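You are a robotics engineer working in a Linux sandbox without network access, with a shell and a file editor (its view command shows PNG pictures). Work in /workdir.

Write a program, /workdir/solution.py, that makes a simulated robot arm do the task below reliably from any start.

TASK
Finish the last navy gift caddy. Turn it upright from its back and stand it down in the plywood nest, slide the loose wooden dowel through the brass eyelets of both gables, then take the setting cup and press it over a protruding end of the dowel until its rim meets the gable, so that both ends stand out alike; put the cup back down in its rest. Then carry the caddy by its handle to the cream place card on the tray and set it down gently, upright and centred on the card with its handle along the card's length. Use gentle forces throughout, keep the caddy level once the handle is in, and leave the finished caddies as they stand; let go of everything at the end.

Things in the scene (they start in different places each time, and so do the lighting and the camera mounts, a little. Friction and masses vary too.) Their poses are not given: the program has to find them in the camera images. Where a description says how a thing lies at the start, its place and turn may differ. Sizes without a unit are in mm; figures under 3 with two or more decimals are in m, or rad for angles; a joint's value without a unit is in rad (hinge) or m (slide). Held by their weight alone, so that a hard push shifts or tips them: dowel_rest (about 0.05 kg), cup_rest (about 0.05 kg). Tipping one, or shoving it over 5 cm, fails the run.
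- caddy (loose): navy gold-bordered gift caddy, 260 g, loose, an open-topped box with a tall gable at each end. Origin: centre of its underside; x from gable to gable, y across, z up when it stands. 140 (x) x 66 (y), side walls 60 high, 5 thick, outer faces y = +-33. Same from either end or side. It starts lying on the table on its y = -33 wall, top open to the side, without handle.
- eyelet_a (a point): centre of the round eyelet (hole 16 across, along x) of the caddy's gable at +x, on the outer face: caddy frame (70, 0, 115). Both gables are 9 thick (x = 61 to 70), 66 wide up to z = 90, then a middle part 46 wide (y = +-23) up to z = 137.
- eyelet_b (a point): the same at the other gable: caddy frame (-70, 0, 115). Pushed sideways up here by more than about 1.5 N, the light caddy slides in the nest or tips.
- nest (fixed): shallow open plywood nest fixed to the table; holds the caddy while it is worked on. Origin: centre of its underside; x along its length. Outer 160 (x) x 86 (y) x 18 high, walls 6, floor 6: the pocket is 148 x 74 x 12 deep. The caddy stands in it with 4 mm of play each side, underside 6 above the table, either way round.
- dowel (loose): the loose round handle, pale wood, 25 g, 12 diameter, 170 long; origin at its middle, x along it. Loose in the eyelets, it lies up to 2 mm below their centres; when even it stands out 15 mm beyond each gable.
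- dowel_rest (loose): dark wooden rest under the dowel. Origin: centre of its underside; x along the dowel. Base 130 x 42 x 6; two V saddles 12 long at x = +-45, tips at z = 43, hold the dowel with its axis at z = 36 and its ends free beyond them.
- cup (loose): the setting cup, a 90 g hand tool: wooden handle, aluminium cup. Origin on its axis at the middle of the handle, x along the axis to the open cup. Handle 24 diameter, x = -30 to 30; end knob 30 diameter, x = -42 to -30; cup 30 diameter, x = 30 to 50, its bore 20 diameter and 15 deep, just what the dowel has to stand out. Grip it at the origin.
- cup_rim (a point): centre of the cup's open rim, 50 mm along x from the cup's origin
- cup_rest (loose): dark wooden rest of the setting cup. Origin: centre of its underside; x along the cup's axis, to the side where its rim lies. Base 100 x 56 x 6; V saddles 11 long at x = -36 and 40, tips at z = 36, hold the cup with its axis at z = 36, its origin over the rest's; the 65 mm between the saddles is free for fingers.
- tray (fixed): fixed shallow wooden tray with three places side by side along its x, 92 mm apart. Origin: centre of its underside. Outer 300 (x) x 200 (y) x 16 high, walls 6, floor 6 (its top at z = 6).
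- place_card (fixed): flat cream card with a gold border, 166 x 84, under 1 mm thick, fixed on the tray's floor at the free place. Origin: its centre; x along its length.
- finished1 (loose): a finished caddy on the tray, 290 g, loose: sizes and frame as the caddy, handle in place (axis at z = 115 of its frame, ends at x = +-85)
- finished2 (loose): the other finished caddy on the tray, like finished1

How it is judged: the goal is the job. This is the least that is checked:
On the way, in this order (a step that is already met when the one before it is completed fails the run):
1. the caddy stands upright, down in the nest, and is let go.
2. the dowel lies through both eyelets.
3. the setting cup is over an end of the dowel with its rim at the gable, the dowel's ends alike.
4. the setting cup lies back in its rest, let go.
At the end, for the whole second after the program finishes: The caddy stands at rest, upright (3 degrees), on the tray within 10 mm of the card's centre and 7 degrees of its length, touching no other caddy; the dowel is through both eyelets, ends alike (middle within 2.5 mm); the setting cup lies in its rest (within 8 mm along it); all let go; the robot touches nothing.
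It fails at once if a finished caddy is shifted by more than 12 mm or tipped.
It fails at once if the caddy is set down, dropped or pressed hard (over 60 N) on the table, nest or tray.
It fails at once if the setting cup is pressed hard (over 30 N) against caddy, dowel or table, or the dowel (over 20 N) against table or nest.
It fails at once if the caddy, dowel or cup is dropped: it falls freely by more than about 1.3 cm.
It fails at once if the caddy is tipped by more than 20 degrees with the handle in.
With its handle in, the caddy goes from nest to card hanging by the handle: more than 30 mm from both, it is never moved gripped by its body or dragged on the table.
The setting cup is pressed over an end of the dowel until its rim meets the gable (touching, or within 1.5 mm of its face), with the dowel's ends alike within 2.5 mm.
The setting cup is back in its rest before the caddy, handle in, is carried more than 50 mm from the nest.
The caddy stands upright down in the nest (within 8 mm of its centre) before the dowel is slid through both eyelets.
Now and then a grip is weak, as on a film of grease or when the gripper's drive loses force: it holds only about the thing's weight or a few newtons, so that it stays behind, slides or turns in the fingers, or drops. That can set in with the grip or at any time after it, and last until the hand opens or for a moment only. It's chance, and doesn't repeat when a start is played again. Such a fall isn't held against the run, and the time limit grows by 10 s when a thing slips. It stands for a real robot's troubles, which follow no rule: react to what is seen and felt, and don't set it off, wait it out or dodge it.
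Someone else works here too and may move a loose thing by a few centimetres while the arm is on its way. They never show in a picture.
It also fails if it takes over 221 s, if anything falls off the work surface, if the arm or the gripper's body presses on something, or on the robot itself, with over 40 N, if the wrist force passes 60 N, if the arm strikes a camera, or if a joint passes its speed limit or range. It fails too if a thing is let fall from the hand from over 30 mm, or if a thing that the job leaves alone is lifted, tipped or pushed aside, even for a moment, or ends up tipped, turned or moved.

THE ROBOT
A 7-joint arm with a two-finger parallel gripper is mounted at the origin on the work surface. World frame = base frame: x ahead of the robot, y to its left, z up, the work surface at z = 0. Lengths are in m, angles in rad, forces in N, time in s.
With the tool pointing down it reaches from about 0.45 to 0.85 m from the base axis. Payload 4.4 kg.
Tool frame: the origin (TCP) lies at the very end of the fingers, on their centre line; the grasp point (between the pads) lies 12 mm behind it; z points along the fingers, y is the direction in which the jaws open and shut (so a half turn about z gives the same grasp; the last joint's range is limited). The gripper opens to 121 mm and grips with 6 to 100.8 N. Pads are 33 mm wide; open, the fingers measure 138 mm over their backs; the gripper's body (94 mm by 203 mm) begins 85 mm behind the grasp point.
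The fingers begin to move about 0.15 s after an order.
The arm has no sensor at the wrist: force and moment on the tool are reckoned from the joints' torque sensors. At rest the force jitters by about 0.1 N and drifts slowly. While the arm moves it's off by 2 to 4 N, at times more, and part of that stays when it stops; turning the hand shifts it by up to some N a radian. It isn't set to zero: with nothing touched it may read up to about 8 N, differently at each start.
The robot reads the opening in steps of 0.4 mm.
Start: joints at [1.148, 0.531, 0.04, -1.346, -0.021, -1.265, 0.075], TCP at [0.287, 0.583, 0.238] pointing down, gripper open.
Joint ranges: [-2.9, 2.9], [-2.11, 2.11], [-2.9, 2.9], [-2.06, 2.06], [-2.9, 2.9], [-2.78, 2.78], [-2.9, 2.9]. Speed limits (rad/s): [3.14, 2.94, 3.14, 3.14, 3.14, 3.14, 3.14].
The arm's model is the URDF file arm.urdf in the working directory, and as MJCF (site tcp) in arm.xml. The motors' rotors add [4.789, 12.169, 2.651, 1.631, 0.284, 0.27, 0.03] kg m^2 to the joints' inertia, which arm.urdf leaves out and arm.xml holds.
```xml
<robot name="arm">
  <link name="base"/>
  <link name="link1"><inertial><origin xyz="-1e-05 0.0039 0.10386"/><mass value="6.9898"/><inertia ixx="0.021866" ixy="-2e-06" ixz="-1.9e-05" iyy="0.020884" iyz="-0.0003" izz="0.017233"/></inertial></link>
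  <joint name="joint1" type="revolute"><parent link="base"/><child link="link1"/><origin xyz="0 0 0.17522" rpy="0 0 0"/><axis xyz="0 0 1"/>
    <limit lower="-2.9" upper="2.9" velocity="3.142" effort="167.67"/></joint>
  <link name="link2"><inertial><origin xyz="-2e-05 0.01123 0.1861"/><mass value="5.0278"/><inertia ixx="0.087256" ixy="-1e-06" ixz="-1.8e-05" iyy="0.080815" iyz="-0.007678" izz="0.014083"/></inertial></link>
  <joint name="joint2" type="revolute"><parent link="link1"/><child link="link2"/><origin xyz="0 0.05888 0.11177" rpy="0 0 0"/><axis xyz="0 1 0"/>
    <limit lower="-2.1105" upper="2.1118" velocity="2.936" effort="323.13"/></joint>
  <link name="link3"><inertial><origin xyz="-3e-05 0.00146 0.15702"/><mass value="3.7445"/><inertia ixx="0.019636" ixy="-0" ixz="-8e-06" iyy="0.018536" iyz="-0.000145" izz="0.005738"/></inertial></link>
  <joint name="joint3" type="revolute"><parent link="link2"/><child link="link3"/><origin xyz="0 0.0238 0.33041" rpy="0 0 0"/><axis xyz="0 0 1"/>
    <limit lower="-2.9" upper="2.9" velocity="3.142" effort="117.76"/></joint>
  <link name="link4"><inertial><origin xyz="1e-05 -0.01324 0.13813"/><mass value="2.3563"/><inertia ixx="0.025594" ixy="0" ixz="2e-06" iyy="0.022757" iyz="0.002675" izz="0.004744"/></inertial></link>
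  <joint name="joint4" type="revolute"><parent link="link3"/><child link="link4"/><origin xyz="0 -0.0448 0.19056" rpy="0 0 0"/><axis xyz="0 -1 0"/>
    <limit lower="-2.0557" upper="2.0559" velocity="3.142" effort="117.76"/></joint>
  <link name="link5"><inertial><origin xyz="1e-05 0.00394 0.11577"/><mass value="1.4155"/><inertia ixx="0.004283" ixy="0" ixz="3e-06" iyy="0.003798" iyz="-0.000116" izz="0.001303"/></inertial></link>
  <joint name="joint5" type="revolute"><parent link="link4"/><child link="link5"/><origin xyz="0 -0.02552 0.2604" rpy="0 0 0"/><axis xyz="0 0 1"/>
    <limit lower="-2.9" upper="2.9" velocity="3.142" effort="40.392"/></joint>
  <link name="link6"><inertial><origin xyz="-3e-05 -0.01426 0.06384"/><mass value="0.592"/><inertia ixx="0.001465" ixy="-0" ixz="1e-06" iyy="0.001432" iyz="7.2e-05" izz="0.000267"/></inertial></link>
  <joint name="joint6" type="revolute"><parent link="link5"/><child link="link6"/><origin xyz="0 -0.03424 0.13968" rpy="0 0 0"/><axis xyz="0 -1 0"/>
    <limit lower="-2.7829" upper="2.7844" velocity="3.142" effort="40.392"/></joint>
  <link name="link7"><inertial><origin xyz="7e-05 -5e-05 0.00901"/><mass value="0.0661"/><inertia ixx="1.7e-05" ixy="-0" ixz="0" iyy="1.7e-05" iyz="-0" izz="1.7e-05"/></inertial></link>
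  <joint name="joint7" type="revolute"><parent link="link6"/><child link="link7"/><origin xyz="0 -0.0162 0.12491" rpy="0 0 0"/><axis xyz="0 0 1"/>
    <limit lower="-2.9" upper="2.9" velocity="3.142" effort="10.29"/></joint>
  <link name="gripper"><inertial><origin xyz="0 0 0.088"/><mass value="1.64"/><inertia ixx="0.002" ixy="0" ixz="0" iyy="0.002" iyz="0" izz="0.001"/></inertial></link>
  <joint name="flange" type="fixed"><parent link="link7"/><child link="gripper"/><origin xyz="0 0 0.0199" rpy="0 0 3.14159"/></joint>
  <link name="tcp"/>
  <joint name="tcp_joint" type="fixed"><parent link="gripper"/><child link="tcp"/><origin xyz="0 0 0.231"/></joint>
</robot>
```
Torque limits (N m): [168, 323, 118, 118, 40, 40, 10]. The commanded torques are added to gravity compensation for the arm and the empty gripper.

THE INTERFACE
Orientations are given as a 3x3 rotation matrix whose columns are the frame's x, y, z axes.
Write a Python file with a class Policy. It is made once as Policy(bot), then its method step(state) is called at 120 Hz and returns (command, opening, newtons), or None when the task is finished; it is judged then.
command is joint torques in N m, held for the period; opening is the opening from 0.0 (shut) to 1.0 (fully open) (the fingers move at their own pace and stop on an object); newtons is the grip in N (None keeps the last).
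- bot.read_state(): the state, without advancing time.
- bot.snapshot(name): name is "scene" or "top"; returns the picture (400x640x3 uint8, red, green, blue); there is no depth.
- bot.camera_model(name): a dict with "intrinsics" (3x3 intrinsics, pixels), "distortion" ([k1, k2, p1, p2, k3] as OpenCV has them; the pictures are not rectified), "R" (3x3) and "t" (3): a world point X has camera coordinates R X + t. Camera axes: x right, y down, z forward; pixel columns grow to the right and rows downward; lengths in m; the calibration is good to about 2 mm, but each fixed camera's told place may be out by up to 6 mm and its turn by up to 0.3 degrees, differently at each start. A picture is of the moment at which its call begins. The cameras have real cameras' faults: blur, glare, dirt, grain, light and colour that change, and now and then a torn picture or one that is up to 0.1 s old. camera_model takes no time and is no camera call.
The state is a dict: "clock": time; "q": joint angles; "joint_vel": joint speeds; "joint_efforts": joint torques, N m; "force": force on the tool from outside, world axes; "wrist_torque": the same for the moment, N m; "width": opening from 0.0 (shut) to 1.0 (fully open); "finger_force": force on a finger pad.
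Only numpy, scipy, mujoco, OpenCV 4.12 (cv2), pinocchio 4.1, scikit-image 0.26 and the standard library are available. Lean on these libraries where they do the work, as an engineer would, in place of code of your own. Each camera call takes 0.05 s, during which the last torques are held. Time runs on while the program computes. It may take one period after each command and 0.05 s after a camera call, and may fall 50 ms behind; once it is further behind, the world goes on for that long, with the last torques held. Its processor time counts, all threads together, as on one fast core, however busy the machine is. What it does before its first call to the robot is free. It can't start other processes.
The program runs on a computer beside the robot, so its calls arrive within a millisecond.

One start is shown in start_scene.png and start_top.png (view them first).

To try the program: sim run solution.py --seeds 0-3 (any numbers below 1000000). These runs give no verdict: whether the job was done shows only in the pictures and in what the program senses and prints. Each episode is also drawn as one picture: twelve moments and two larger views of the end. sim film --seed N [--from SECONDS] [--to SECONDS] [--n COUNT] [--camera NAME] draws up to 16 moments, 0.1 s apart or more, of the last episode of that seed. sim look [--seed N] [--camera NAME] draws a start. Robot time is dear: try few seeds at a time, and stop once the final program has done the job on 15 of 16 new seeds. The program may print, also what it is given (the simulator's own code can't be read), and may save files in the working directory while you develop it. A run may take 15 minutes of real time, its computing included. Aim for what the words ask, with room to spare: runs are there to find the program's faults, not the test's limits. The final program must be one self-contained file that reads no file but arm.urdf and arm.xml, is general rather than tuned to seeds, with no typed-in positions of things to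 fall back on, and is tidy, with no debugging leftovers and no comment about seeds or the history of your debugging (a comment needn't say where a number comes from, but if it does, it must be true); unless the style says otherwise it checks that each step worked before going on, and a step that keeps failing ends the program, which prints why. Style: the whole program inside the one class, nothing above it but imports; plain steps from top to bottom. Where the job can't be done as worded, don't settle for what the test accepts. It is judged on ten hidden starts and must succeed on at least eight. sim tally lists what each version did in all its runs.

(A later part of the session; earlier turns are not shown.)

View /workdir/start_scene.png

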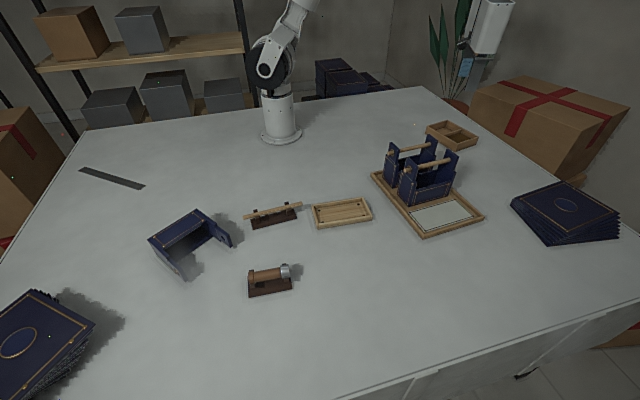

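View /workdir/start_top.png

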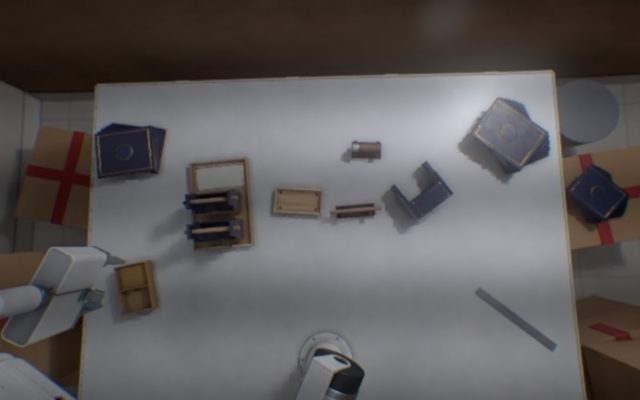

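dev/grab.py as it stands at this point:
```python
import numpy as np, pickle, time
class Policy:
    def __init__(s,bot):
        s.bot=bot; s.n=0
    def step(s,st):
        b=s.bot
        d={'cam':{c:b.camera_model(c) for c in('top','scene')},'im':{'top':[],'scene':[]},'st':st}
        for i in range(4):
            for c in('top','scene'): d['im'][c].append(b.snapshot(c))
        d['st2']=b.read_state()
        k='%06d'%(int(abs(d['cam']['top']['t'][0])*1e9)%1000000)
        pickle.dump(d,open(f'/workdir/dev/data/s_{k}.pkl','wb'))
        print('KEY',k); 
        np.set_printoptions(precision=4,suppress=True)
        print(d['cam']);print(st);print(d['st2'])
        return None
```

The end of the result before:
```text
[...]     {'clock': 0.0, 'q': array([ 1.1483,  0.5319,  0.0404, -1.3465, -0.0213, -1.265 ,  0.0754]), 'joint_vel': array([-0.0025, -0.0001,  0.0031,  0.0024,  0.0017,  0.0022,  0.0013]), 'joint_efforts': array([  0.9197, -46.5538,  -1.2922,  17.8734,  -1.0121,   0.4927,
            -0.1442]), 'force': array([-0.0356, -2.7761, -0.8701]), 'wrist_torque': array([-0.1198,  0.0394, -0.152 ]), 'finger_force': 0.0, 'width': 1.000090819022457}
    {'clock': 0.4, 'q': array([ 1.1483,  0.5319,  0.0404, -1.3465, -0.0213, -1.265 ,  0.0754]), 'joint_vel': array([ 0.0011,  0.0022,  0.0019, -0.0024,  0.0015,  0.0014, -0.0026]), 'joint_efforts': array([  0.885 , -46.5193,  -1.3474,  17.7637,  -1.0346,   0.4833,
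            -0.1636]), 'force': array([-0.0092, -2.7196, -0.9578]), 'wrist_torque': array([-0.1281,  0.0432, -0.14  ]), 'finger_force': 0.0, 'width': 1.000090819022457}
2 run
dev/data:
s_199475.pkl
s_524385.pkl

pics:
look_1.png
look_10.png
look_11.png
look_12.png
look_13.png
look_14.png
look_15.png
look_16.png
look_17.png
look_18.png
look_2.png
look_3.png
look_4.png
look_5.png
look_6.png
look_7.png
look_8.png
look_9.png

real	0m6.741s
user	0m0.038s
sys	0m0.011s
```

```bash
cd /workdir; sed -i '/print(d\[/d' dev/grab.py; sim run dev/grab.py --seeds 2-15 | grep -E "seed|KEY" | paste - -; python -c "
import pickle,glob,cv2,numpy as np
for f in sorted(glob.glob('dev/data/s_*.pkl')):
    d=pickle.load(open(f,'rb'))
    print(f,[(-d['cam'][c]['R'].T@d['cam'][c]['t']).round(3) for c in d['cam']],[[round(float(i.mean()),1) for i in d['im'][c]] for c in d['im']],[round(float(np.std(d['im'][c][0].astype(float)-d['im'][c][1])),1) for c in d['im']])
d=pickle.load(open('dev/data/s_524385.pkl','rb'))
a=np.mean(d['im']['top'],0).astype(np.uint8)[120:270,170:470,::-1]
b=np.mean(d['im']['scene'],0).astype(np.uint8)[125:305,130:490,::-1]
cv2.imwrite('/tmp/m.png',np.vstack([cv2.resize(a,None,fx=6,fy=6,interpolation=cv2.INTER_CUBIC),cv2.resize(b,None,fx=5,fy=5,interpolation=cv2.INTER_CUBIC)]))
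"
```

View /tmp/m.png

```text
seed 2: ran (1.7 s)	    KEY 538986
seed 3: ran (1.7 s)	    KEY 161582
seed 4: ran (1.7 s)	    KEY 967969
seed 5: ran (1.7 s)	    KEY 902201
seed 6: ran (1.7 s)	    KEY 361964
seed 7: ran (1.7 s)	    KEY 601204
seed 8: ran (1.7 s)	    KEY 502723
seed 9: ran (1.7 s)	    KEY 649311
seed 10: ran (1.7 s)	    KEY 527392
seed 11: ran (1.7 s)	    KEY 146909
seed 12: ran (1.7 s)	    KEY 389814
seed 13: ran (1.7 s)	    KEY 505626
seed 14: ran (1.7 s)	    KEY 956186
seed 15: ran (1.7 s)	    KEY 181210
dev/data/s_146909.pkl [array([ 0.366, -0.011,  1.216]), array([ 1.053, -0.129,  0.582])] [[168.6, 164.5, 164.6, 169.0], [68.8, 68.8, 68.8, 68.8]] [18.0, 1.3]
dev/data/s_161582.pkl [array([ 0.383, -0.002,  1.211]), array([ 1.077, -0.155,  0.584])] [[105.8, 105.7, 105.7, 105.8], [100.6, 100.7, 100.8, 100.7]] [0.9, 2.3]
dev/data/s_181210.pkl [array([3.66e-01, 1.00e-03, 1.21e+00]), array([ 1.06 , -0.17 ,  0.569])] [[105.0, 105.0, 105.0, 105.0], [57.2, 57.2, 57.2, 57.1]] [0.9, 1.8]
dev/data/s_199475.pkl [array([ 0.359, -0.002,  1.205]), array([ 1.061, -0.167,  0.559])] [[107.8, 107.8, 107.8, 107.8], [78.7, 78.7, 78.9, 78.9]] [0.7, 2.2]
dev/data/s_361964.pkl [array([ 0.396, -0.017,  1.198]), array([ 1.06 , -0.151,  0.59 ])] [[91.3, 90.6, 90.2, 90.4], [109.8, 109.8, 109.9, 109.8]] [3.5, 3.5]
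dev/data/s_389814.pkl [array([0.379, 0.004, 1.198]), array([ 1.065, -0.14 ,  0.593])] [[117.6, 117.7, 117.7, 117.7], [105.1, 105.0, 105.0, 105.0]] [1.0, 1.3]
dev/data/s_502723.pkl [array([0.391, 0.006, 1.201]), array([ 1.091, -0.146,  0.558])] [[73.3, 73.4, 72.5, 71.7], [129.6, 129.6, 129.6, 129.6]] [4.6, 1.0]
dev/data/s_505626.pkl [array([ 0.393, -0.005,  1.212]), array([ 1.082, -0.144,  0.586])] [[90.5, 90.4, 90.4, 90.4], [111.2, 111.1, 111.1, 111.1]] [2.2, 1.8]
dev/data/s_524385.pkl [array([ 0.376, -0.013,  1.184]), array([ 1.058, -0.145,  0.597])] [[108.7, 108.7, 108.7, 108.7], [109.2, 109.0, 108.3, 107.9]] [0.7, 10.3]
dev/data/s_527392.pkl [array([ 0.396, -0.012,  1.215]), array([ 1.061, -0.141,  0.581])] [[109.9, 110.0, 110.0, 110.0], [84.6, 84.6, 84.6, 84.6]] [0.9, 1.4]
dev/data/s_538986.pkl [array([0.37 , 0.014, 1.21 ]), array([ 1.077, -0.139,  0.583])] [[86.4, 86.9, 87.3, 87.1], [89.7, 89.8, 89.8, 89.7]] [2.8, 2.0]
dev/data/s_601204.pkl [array([ 0.356, -0.012,  1.189]), array([ 1.052, -0.163,  0.558])] [[103.9, 103.9, 103.7, 103.6], [48.6, 48.6, 48.5, 48.6]] [0.9, 1.6]
dev/data/s_649311.pkl [array([ 0.369, -0.003,  1.21 ]), array([ 1.066, -0.138,  0.57 ])] [[154.1, 154.2, 154.2, 154.2], [111.0, 111.0, 111.0, 111.0]] [3.6, 1.7]
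dev/data/s_902201.pkl [array([0.369, 0.009, 1.196]), array([ 1.064, -0.158,  0.583])] [[124.0, 124.0, 124.0, 124.0], [81.4, 81.4, 81.2, 81.4]] [0.7, 5.9]
dev/data/s_956186.pkl [array([ 0.39 , -0.003,  1.202]), array([ 1.077, -0.156,  0.576])] [[103.9, 105.1, 108.1, 109.0], [91.8, 91.7, 92.5, 93.1]] [11.9, 13.7]
dev/data/s_967969.pkl [array([ 0.36 , -0.016,  1.208]), array([ 1.074, -0.13 ,  0.584])] [[93.8, 94.7, 95.3, 94.8], [81.3, 81.3, 81.0, 80.9]] [3.7, 4.1]
```

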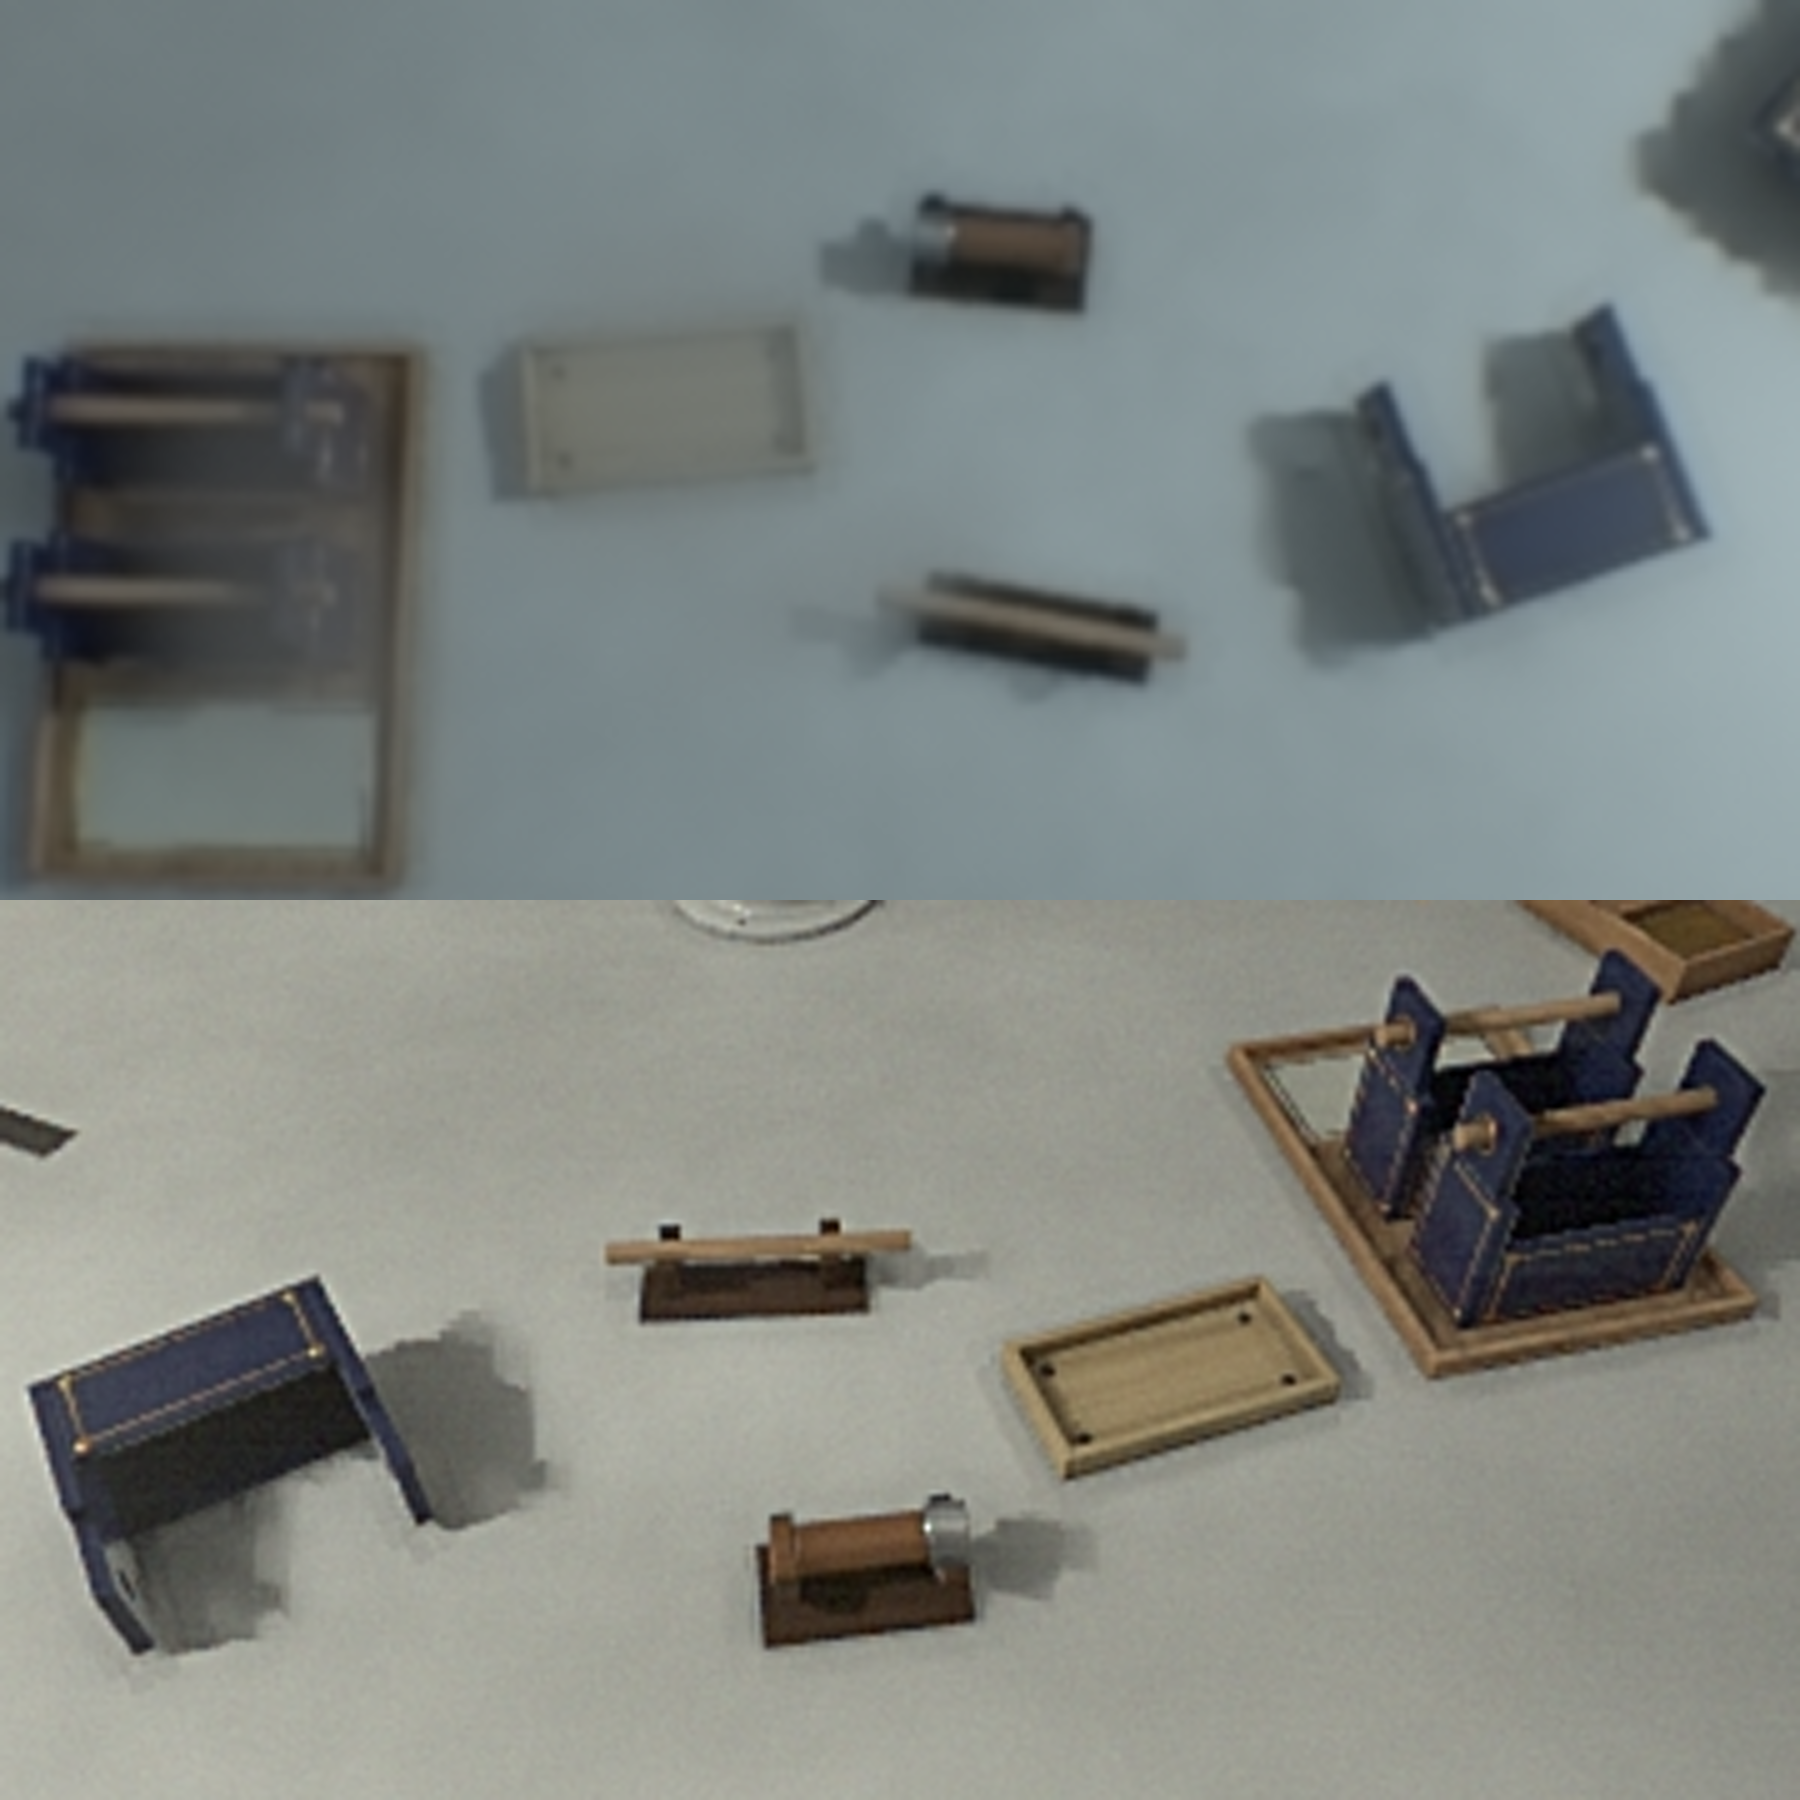

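```bash
cd /workdir; cat > dev/ctl.py <<'E'
import numpy as np, pickle, mujoco
from scipy.spatial.transform import Rotation as Rot
class Policy:
    def __init__(s,bot):
        s.bot=bot; s.m=mujoco.MjModel.from_xml_path('arm.xml'); s.d=mujoco.MjData(s.m); s.k=mujoco.MjData(s.m)
        s.st=bot.read_state(); s.q=s.st['q'].copy(); s.v=np.zeros(7); s.a=np.zeros(7); s.I=np.zeros(7); s.open=1.; s.N=20
        s.log=[]; s.ims=[]; s.g=s.run(); s.tag=0
    def fk(s,q):
        s.k.qpos[:]=q; mujoco.mj_kinematics(s.m,s.k); mujoco.mj_comPos(s.m,s.k)
        J=np.zeros((6,7)); mujoco.mj_jacSite(s.m,s.k,J[:3],J[3:],0)
        return s.k.site_xpos[0].copy(),s.k.site_xmat[0].reshape(3,3).copy(),J
    def ik(s,p,R,q,n=30):
        q=q.copy()
        for i in range(n):
            a,b,J=s.fk(q); e=np.r_[p-a,Rot.from_matrix(R@b.T).as_rotvec()]
            dq=J.T@np.linalg.solve(J@J.T+1e-5*np.eye(6),e); q+=dq*min(1,.3/max(1e-9,abs(dq).max()))
        return q
    def setq(s,q):
        v=(q-s.q)*120; s.a=(v-s.v)*120; s.v=v; s.q=q
    def line(s,p,R,T):
        a,b,_=s.fk(s.q); w=Rot.from_matrix(R@b.T).as_rotvec(); n=int(T*120); s.tag+=1
        for i in range(1,n+1):
            u=i/n; u=u**3*(10-15*u+6*u*u)
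            s.setq(s.ik(a+u*(np.array(p)-a),Rot.from_rotvec(w*u).as_matrix()@b,s.q,2)); yield
    def wait(s,T):
        s.tag+=1
        for i in range(int(T*120)): s.setq(s.q); yield
    def snap(s):
        for c in('top','scene'):
            s.ims.append((c,s.st['q'],s.st['width'],s.bot.snapshot(c))); yield
    def run(s):
        D=lambda y:Rot.from_euler('z',y).as_matrix()@np.diag([-1.,1,-1])
        print(s.fk(s.q)[:2])
        yield from s.line([.45,.45,.3],D(0.5),1.5)
        yield from s.line([.6,0,.25],D(0),2); yield from s.wait(.6); yield from s.snap()
        s.open=.3
        yield from s.line([.7,-.1,.2],D(0),1.5); yield from s.wait(.6); yield from s.snap()
        s.open=0
        yield from s.line([.7,-.1,.2],D(-1.57),1.5); yield from s.wait(.6); yield from s.snap()
        yield from s.line([.6,-.15,.2],D(-1.57),1.); yield from s.wait(.6)
        yield from s.line([.6,-.13,.2],D(-1.57),2.); yield from s.wait(.6)
        yield from s.line([.6,0,.2],D(-1.57),3.); yield from s.wait(.6)
        yield from s.line([.6,0,.17],D(-1.57),2.); yield from s.wait(.6)
        pickle.dump((s.log,s.ims,{c:s.bot.camera_model(c) for c in('top','scene')}),open('dev/data/ctl.pkl','wb'))
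    def step(s,st):
        s.st=st
        try: next(s.g)
        except StopIteration: return None
        s.d.qpos[:]=st['q']; s.d.qvel[:]=0; mujoco.mj_forward(s.m,s.d); g=s.d.qfrc_bias.copy()
        s.d.qvel[:]=s.v; mujoco.mj_forward(s.m,s.d); C=s.d.qfrc_bias-g
        M=np.zeros((7,7))
        for i in range(7): mujoco.mj_mulM(s.m,s.d,M[i],np.eye(7)[i])
        e=s.q-s.v/120-st['q']; ev=s.v-st['joint_vel']
        s.I+=M@e*6000/120
        tau=M@(s.a+900*e+55*ev)+C+s.I
        s.log.append(dict(st,qd=s.q-s.v/120,vd=s.v,ad=s.a,tau=tau,I=s.I.copy(),g=g,ff=M@s.a+C,tag=s.tag,perr=s.fk(s.q-s.v/120)[0]-s.fk(st['q'])[0]))
        return tau,s.open,s.N
E
cat > dev/plot.py <<'E'
import numpy as np,cv2
def plot(t,series,fn='/tmp/p.png',W=1700,H=190):
    out=[]
    cols=[(0,0,220),(0,150,0),(220,0,0),(0,160,200),(180,0,180),(150,150,0),(0,0,0)]
    for name,y in series:
        y=np.asarray(y,float).reshape(len(t),-1); im=np.full((H,W,3),255,np.uint8); lo,hi=np.nanmin(y),np.nanmax(y)+1e-9
        X=((t-t[0])/(t[-1]-t[0])*(W-1))
        stp=max(1,int((t[-1]-t[0])/25))
        for s in range(int(t[0])+1,int(t[-1])+1,stp):
            x=int((s-t[0])/(t[-1]-t[0])*(W-1)); cv2.line(im,(x,0),(x,H),(225,)*3); cv2.putText(im,str(s),(x,H-3),0,.4,(90,)*3)
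        y0=int(H-5-(0-lo)/(hi-lo)*(H-10)); cv2.line(im,(0,y0),(W,y0),(200,)*3)
        for j in range(y.shape[1]):
            cv2.polylines(im,[np.c_[X,H-5-(y[:,j]-lo)/(hi-lo)*(H-10)].astype(np.int32)],False,cols[j%7],1)
        cv2.putText(im,f'{name} [{lo:.4g},{hi:.4g}]',(3,14),0,.5,(0,0,0)); im[-1]=0; out.append(im)
    cv2.imwrite(fn,np.vstack(out))
E
sim run dev/ctl.py --seeds 0; cd dev; python -c "
import pickle,numpy as np,cv2
from plot import plot
L,ims,cam=pickle.load(open('data/ctl.pkl','rb'))
A={k:np.array([l[k] for l in L]) for k in L[0]}
plot(A['clock'],[('perr mm',A['perr']*1e3),('qerr mrad',(A['qd']-A['q'])*1e3),('vd',A['vd']),('tau-ff',A['tau']-A['ff']),('eff-g-ff',A['joint_efforts']-A['g']-A['ff']),('force',A['force']),('mom',A['wrist_torque']),('w',A['width']),('ff',A['finger_force'])])
cv2.imwrite('/tmp/m.png',np.vstack([np.hstack([cv2.resize(ims[2*i+j][3][40-40*j:280-40*j,170:470,::-1],None,fx=2.7,fy=2.7,interpolation=cv2.INTER_CUBIC) for j in (0,1)]) for i in range(3)]))
print(A['q'][500:510]);print(np.diff(A['clock']).max())
"
```

View /tmp/p.png

View /tmp/m.png

```text
seed 0: stopped at 7.62 s: joint 7 passed its speed limit (7.62 s)
  peaks (forces smoothed over 0.04 s; joint_speed as a share of its limit): {'wrist_N': 1.25, 'joint_speed': 1.16}
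  printed:
    (array([0.28646117, 0.58306906, 0.23777702]), array([[ 4.40959705e-01,  8.97526649e-01, -6.72434815e-04],
           [ 8.97525875e-01, -4.40960210e-01, -1.18146922e-03],
           [-1.35691711e-03, -8.25473274e-05, -9.99999076e-01]]))
seed 0 drawn, picture: /workdir/pics/film_17_0.png
1 run
Traceback (most recent call last):
  File "<string>", line 4, in <module>
    L,ims,cam=pickle.load(open('data/ctl.pkl','rb'))
                          ~~~~^^^^^^^^^^^^^^^^^^^^^
FileNotFoundError: [Errno 2] No such file or directory: 'data/ctl.pkl'
```

```text
The path /tmp/p.png does not exist. Please provide a valid path.
```

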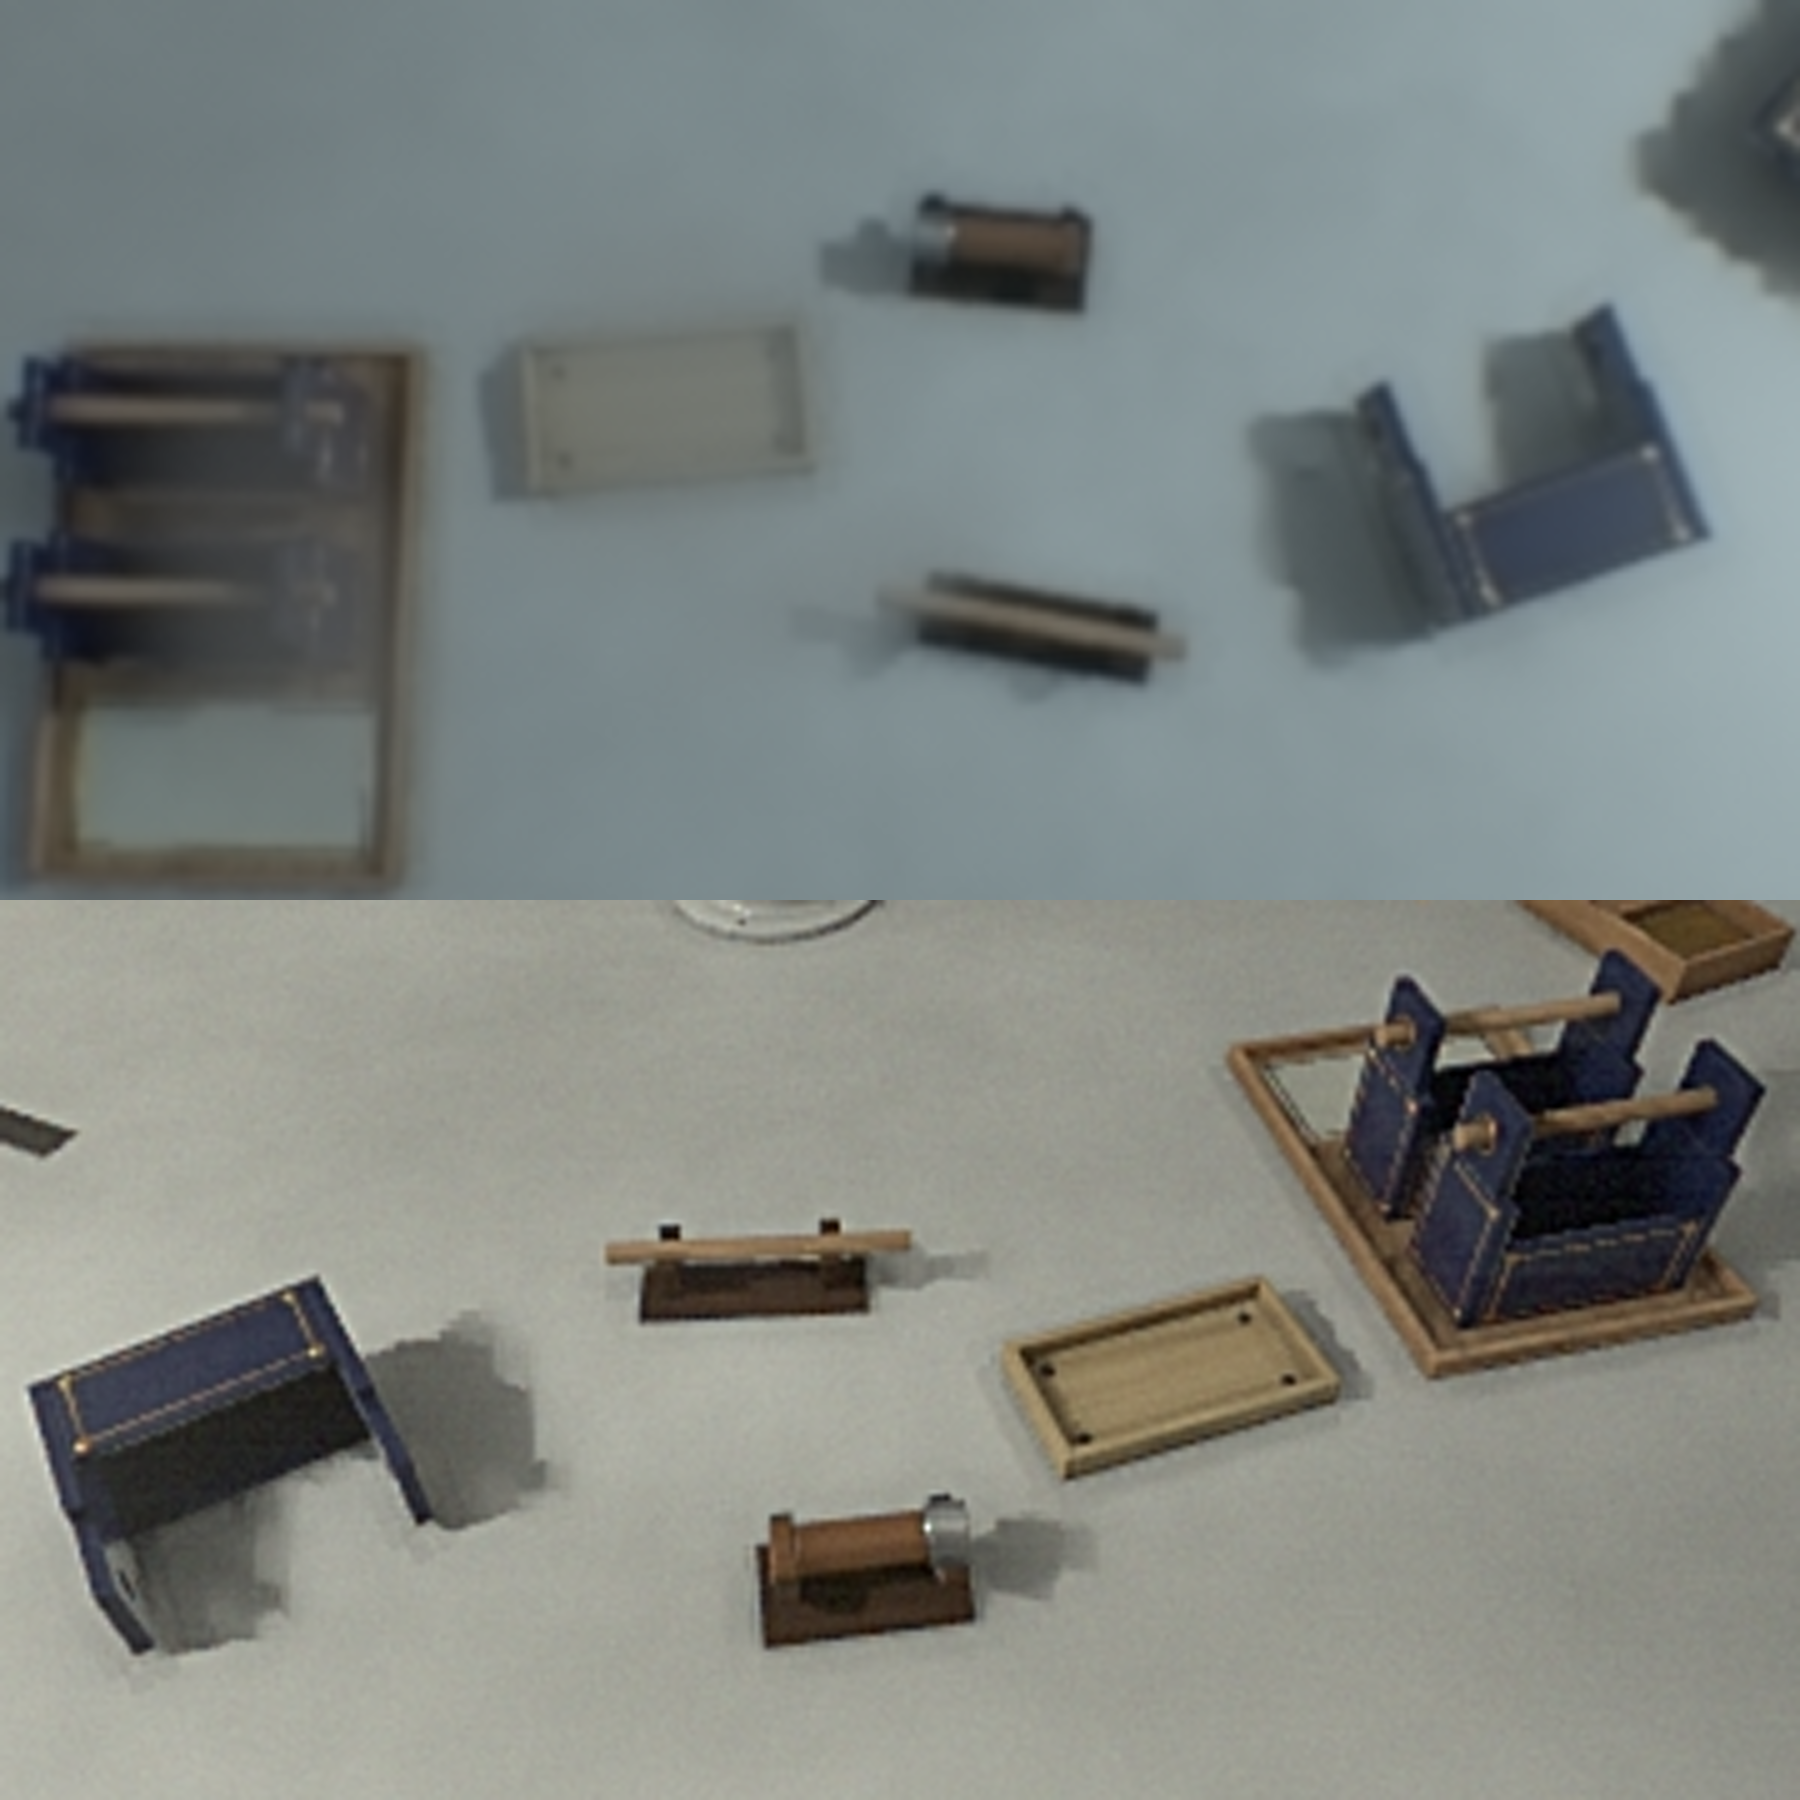

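```bash
cd /workdir; sed -i 's/np.diag(\[-1.,1,-1\])/np.diag([1.,-1,-1])/; s/D(-1.57)/D(1.57)/g' dev/ctl.py
sim run dev/ctl.py --seeds 0; cd dev; cat > ctlplot.py <<'E'
import pickle,numpy as np,cv2
from plot import plot
L,ims,cam=pickle.load(open('data/ctl.pkl','rb'))
A={k:np.array([l[k] for l in L]) for k in L[0]}
plot(A['clock'],[('perr mm',A['perr']*1e3),('qerr mrad',(A['qd']-A['q'])*1e3),('vd',A['vd']),('tau-ff',A['tau']-A['ff']),('eff-g-ff',A['joint_efforts']-A['g']-A['ff']),('force',A['force']),('mom',A['wrist_torque']),('w',A['width']),('ff',A['finger_force'])])
cv2.imwrite('/tmp/m.png',np.vstack([np.hstack([cv2.resize(ims[2*i+j][3][40-40*j:280-40*j,170:470,::-1],None,fx=2.7,fy=2.7,interpolation=cv2.INTER_CUBIC) for j in (0,1)]) for i in range(3)]))
print(A['q'][500:510]);print(np.diff(A['clock']).max())
E
python ctlplot.py
```

View /tmp/p.png

View /tmp/m.png

```text
seed 0: ran (20.42 s, 0.07 s of it while the program computed)
  peaks (forces smoothed over 0.04 s; joint_speed as a share of its limit): {'wrist_N': 1.24, 'joint_speed': 0.57}
  printed:
    (array([0.28646117, 0.58306906, 0.23777702]), array([[ 4.40959705e-01,  8.97526649e-01, -6.72434815e-04],
           [ 8.97525875e-01, -4.40960210e-01, -1.18146922e-03],
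           [-1.35691711e-03, -8.25473274e-05, -9.99999076e-01]]))
seed 0 drawn, picture: /workdir/pics/film_18_0.png
1 run
[[ 0.27192197  0.5188152  -0.33633326 -1.39887924  0.17327587 -1.2528487
  -0.07771111]
 [ 0.27191865  0.518814   -0.33633714 -1.39887442  0.17327364 -1.25284523
  -0.07770838]
 [ 0.27191847  0.51882522 -0.33634086 -1.39887106  0.17327626 -1.25284974
  -0.07771133]
 [ 0.27191559  0.51885696 -0.33633633 -1.39886691  0.17327865 -1.25286037
  -0.07771029]
 [ 0.27189136  0.51892257 -0.33632574 -1.39883111  0.17328801 -1.25286891
  -0.077712  ]
 [ 0.27183154  0.51901731 -0.33631292 -1.39877045  0.1732945  -1.25285332
  -0.07771193]
 [ 0.27172869  0.51913202 -0.33631404 -1.39869025  0.1732932  -1.2528556
  -0.07771084]
 [ 0.27159005  0.5192728  -0.33632121 -1.39858576  0.17328632 -1.25286939
  -0.07770916]
 [ 0.27140971  0.51943662 -0.33632484 -1.39844687  0.1732856  -1.25286028
  -0.07770948]
 [ 0.27119452  0.5196247  -0.3363251  -1.39827072  0.17329708 -1.25286227
  -0.07770943]]
0.058400000000000674
```

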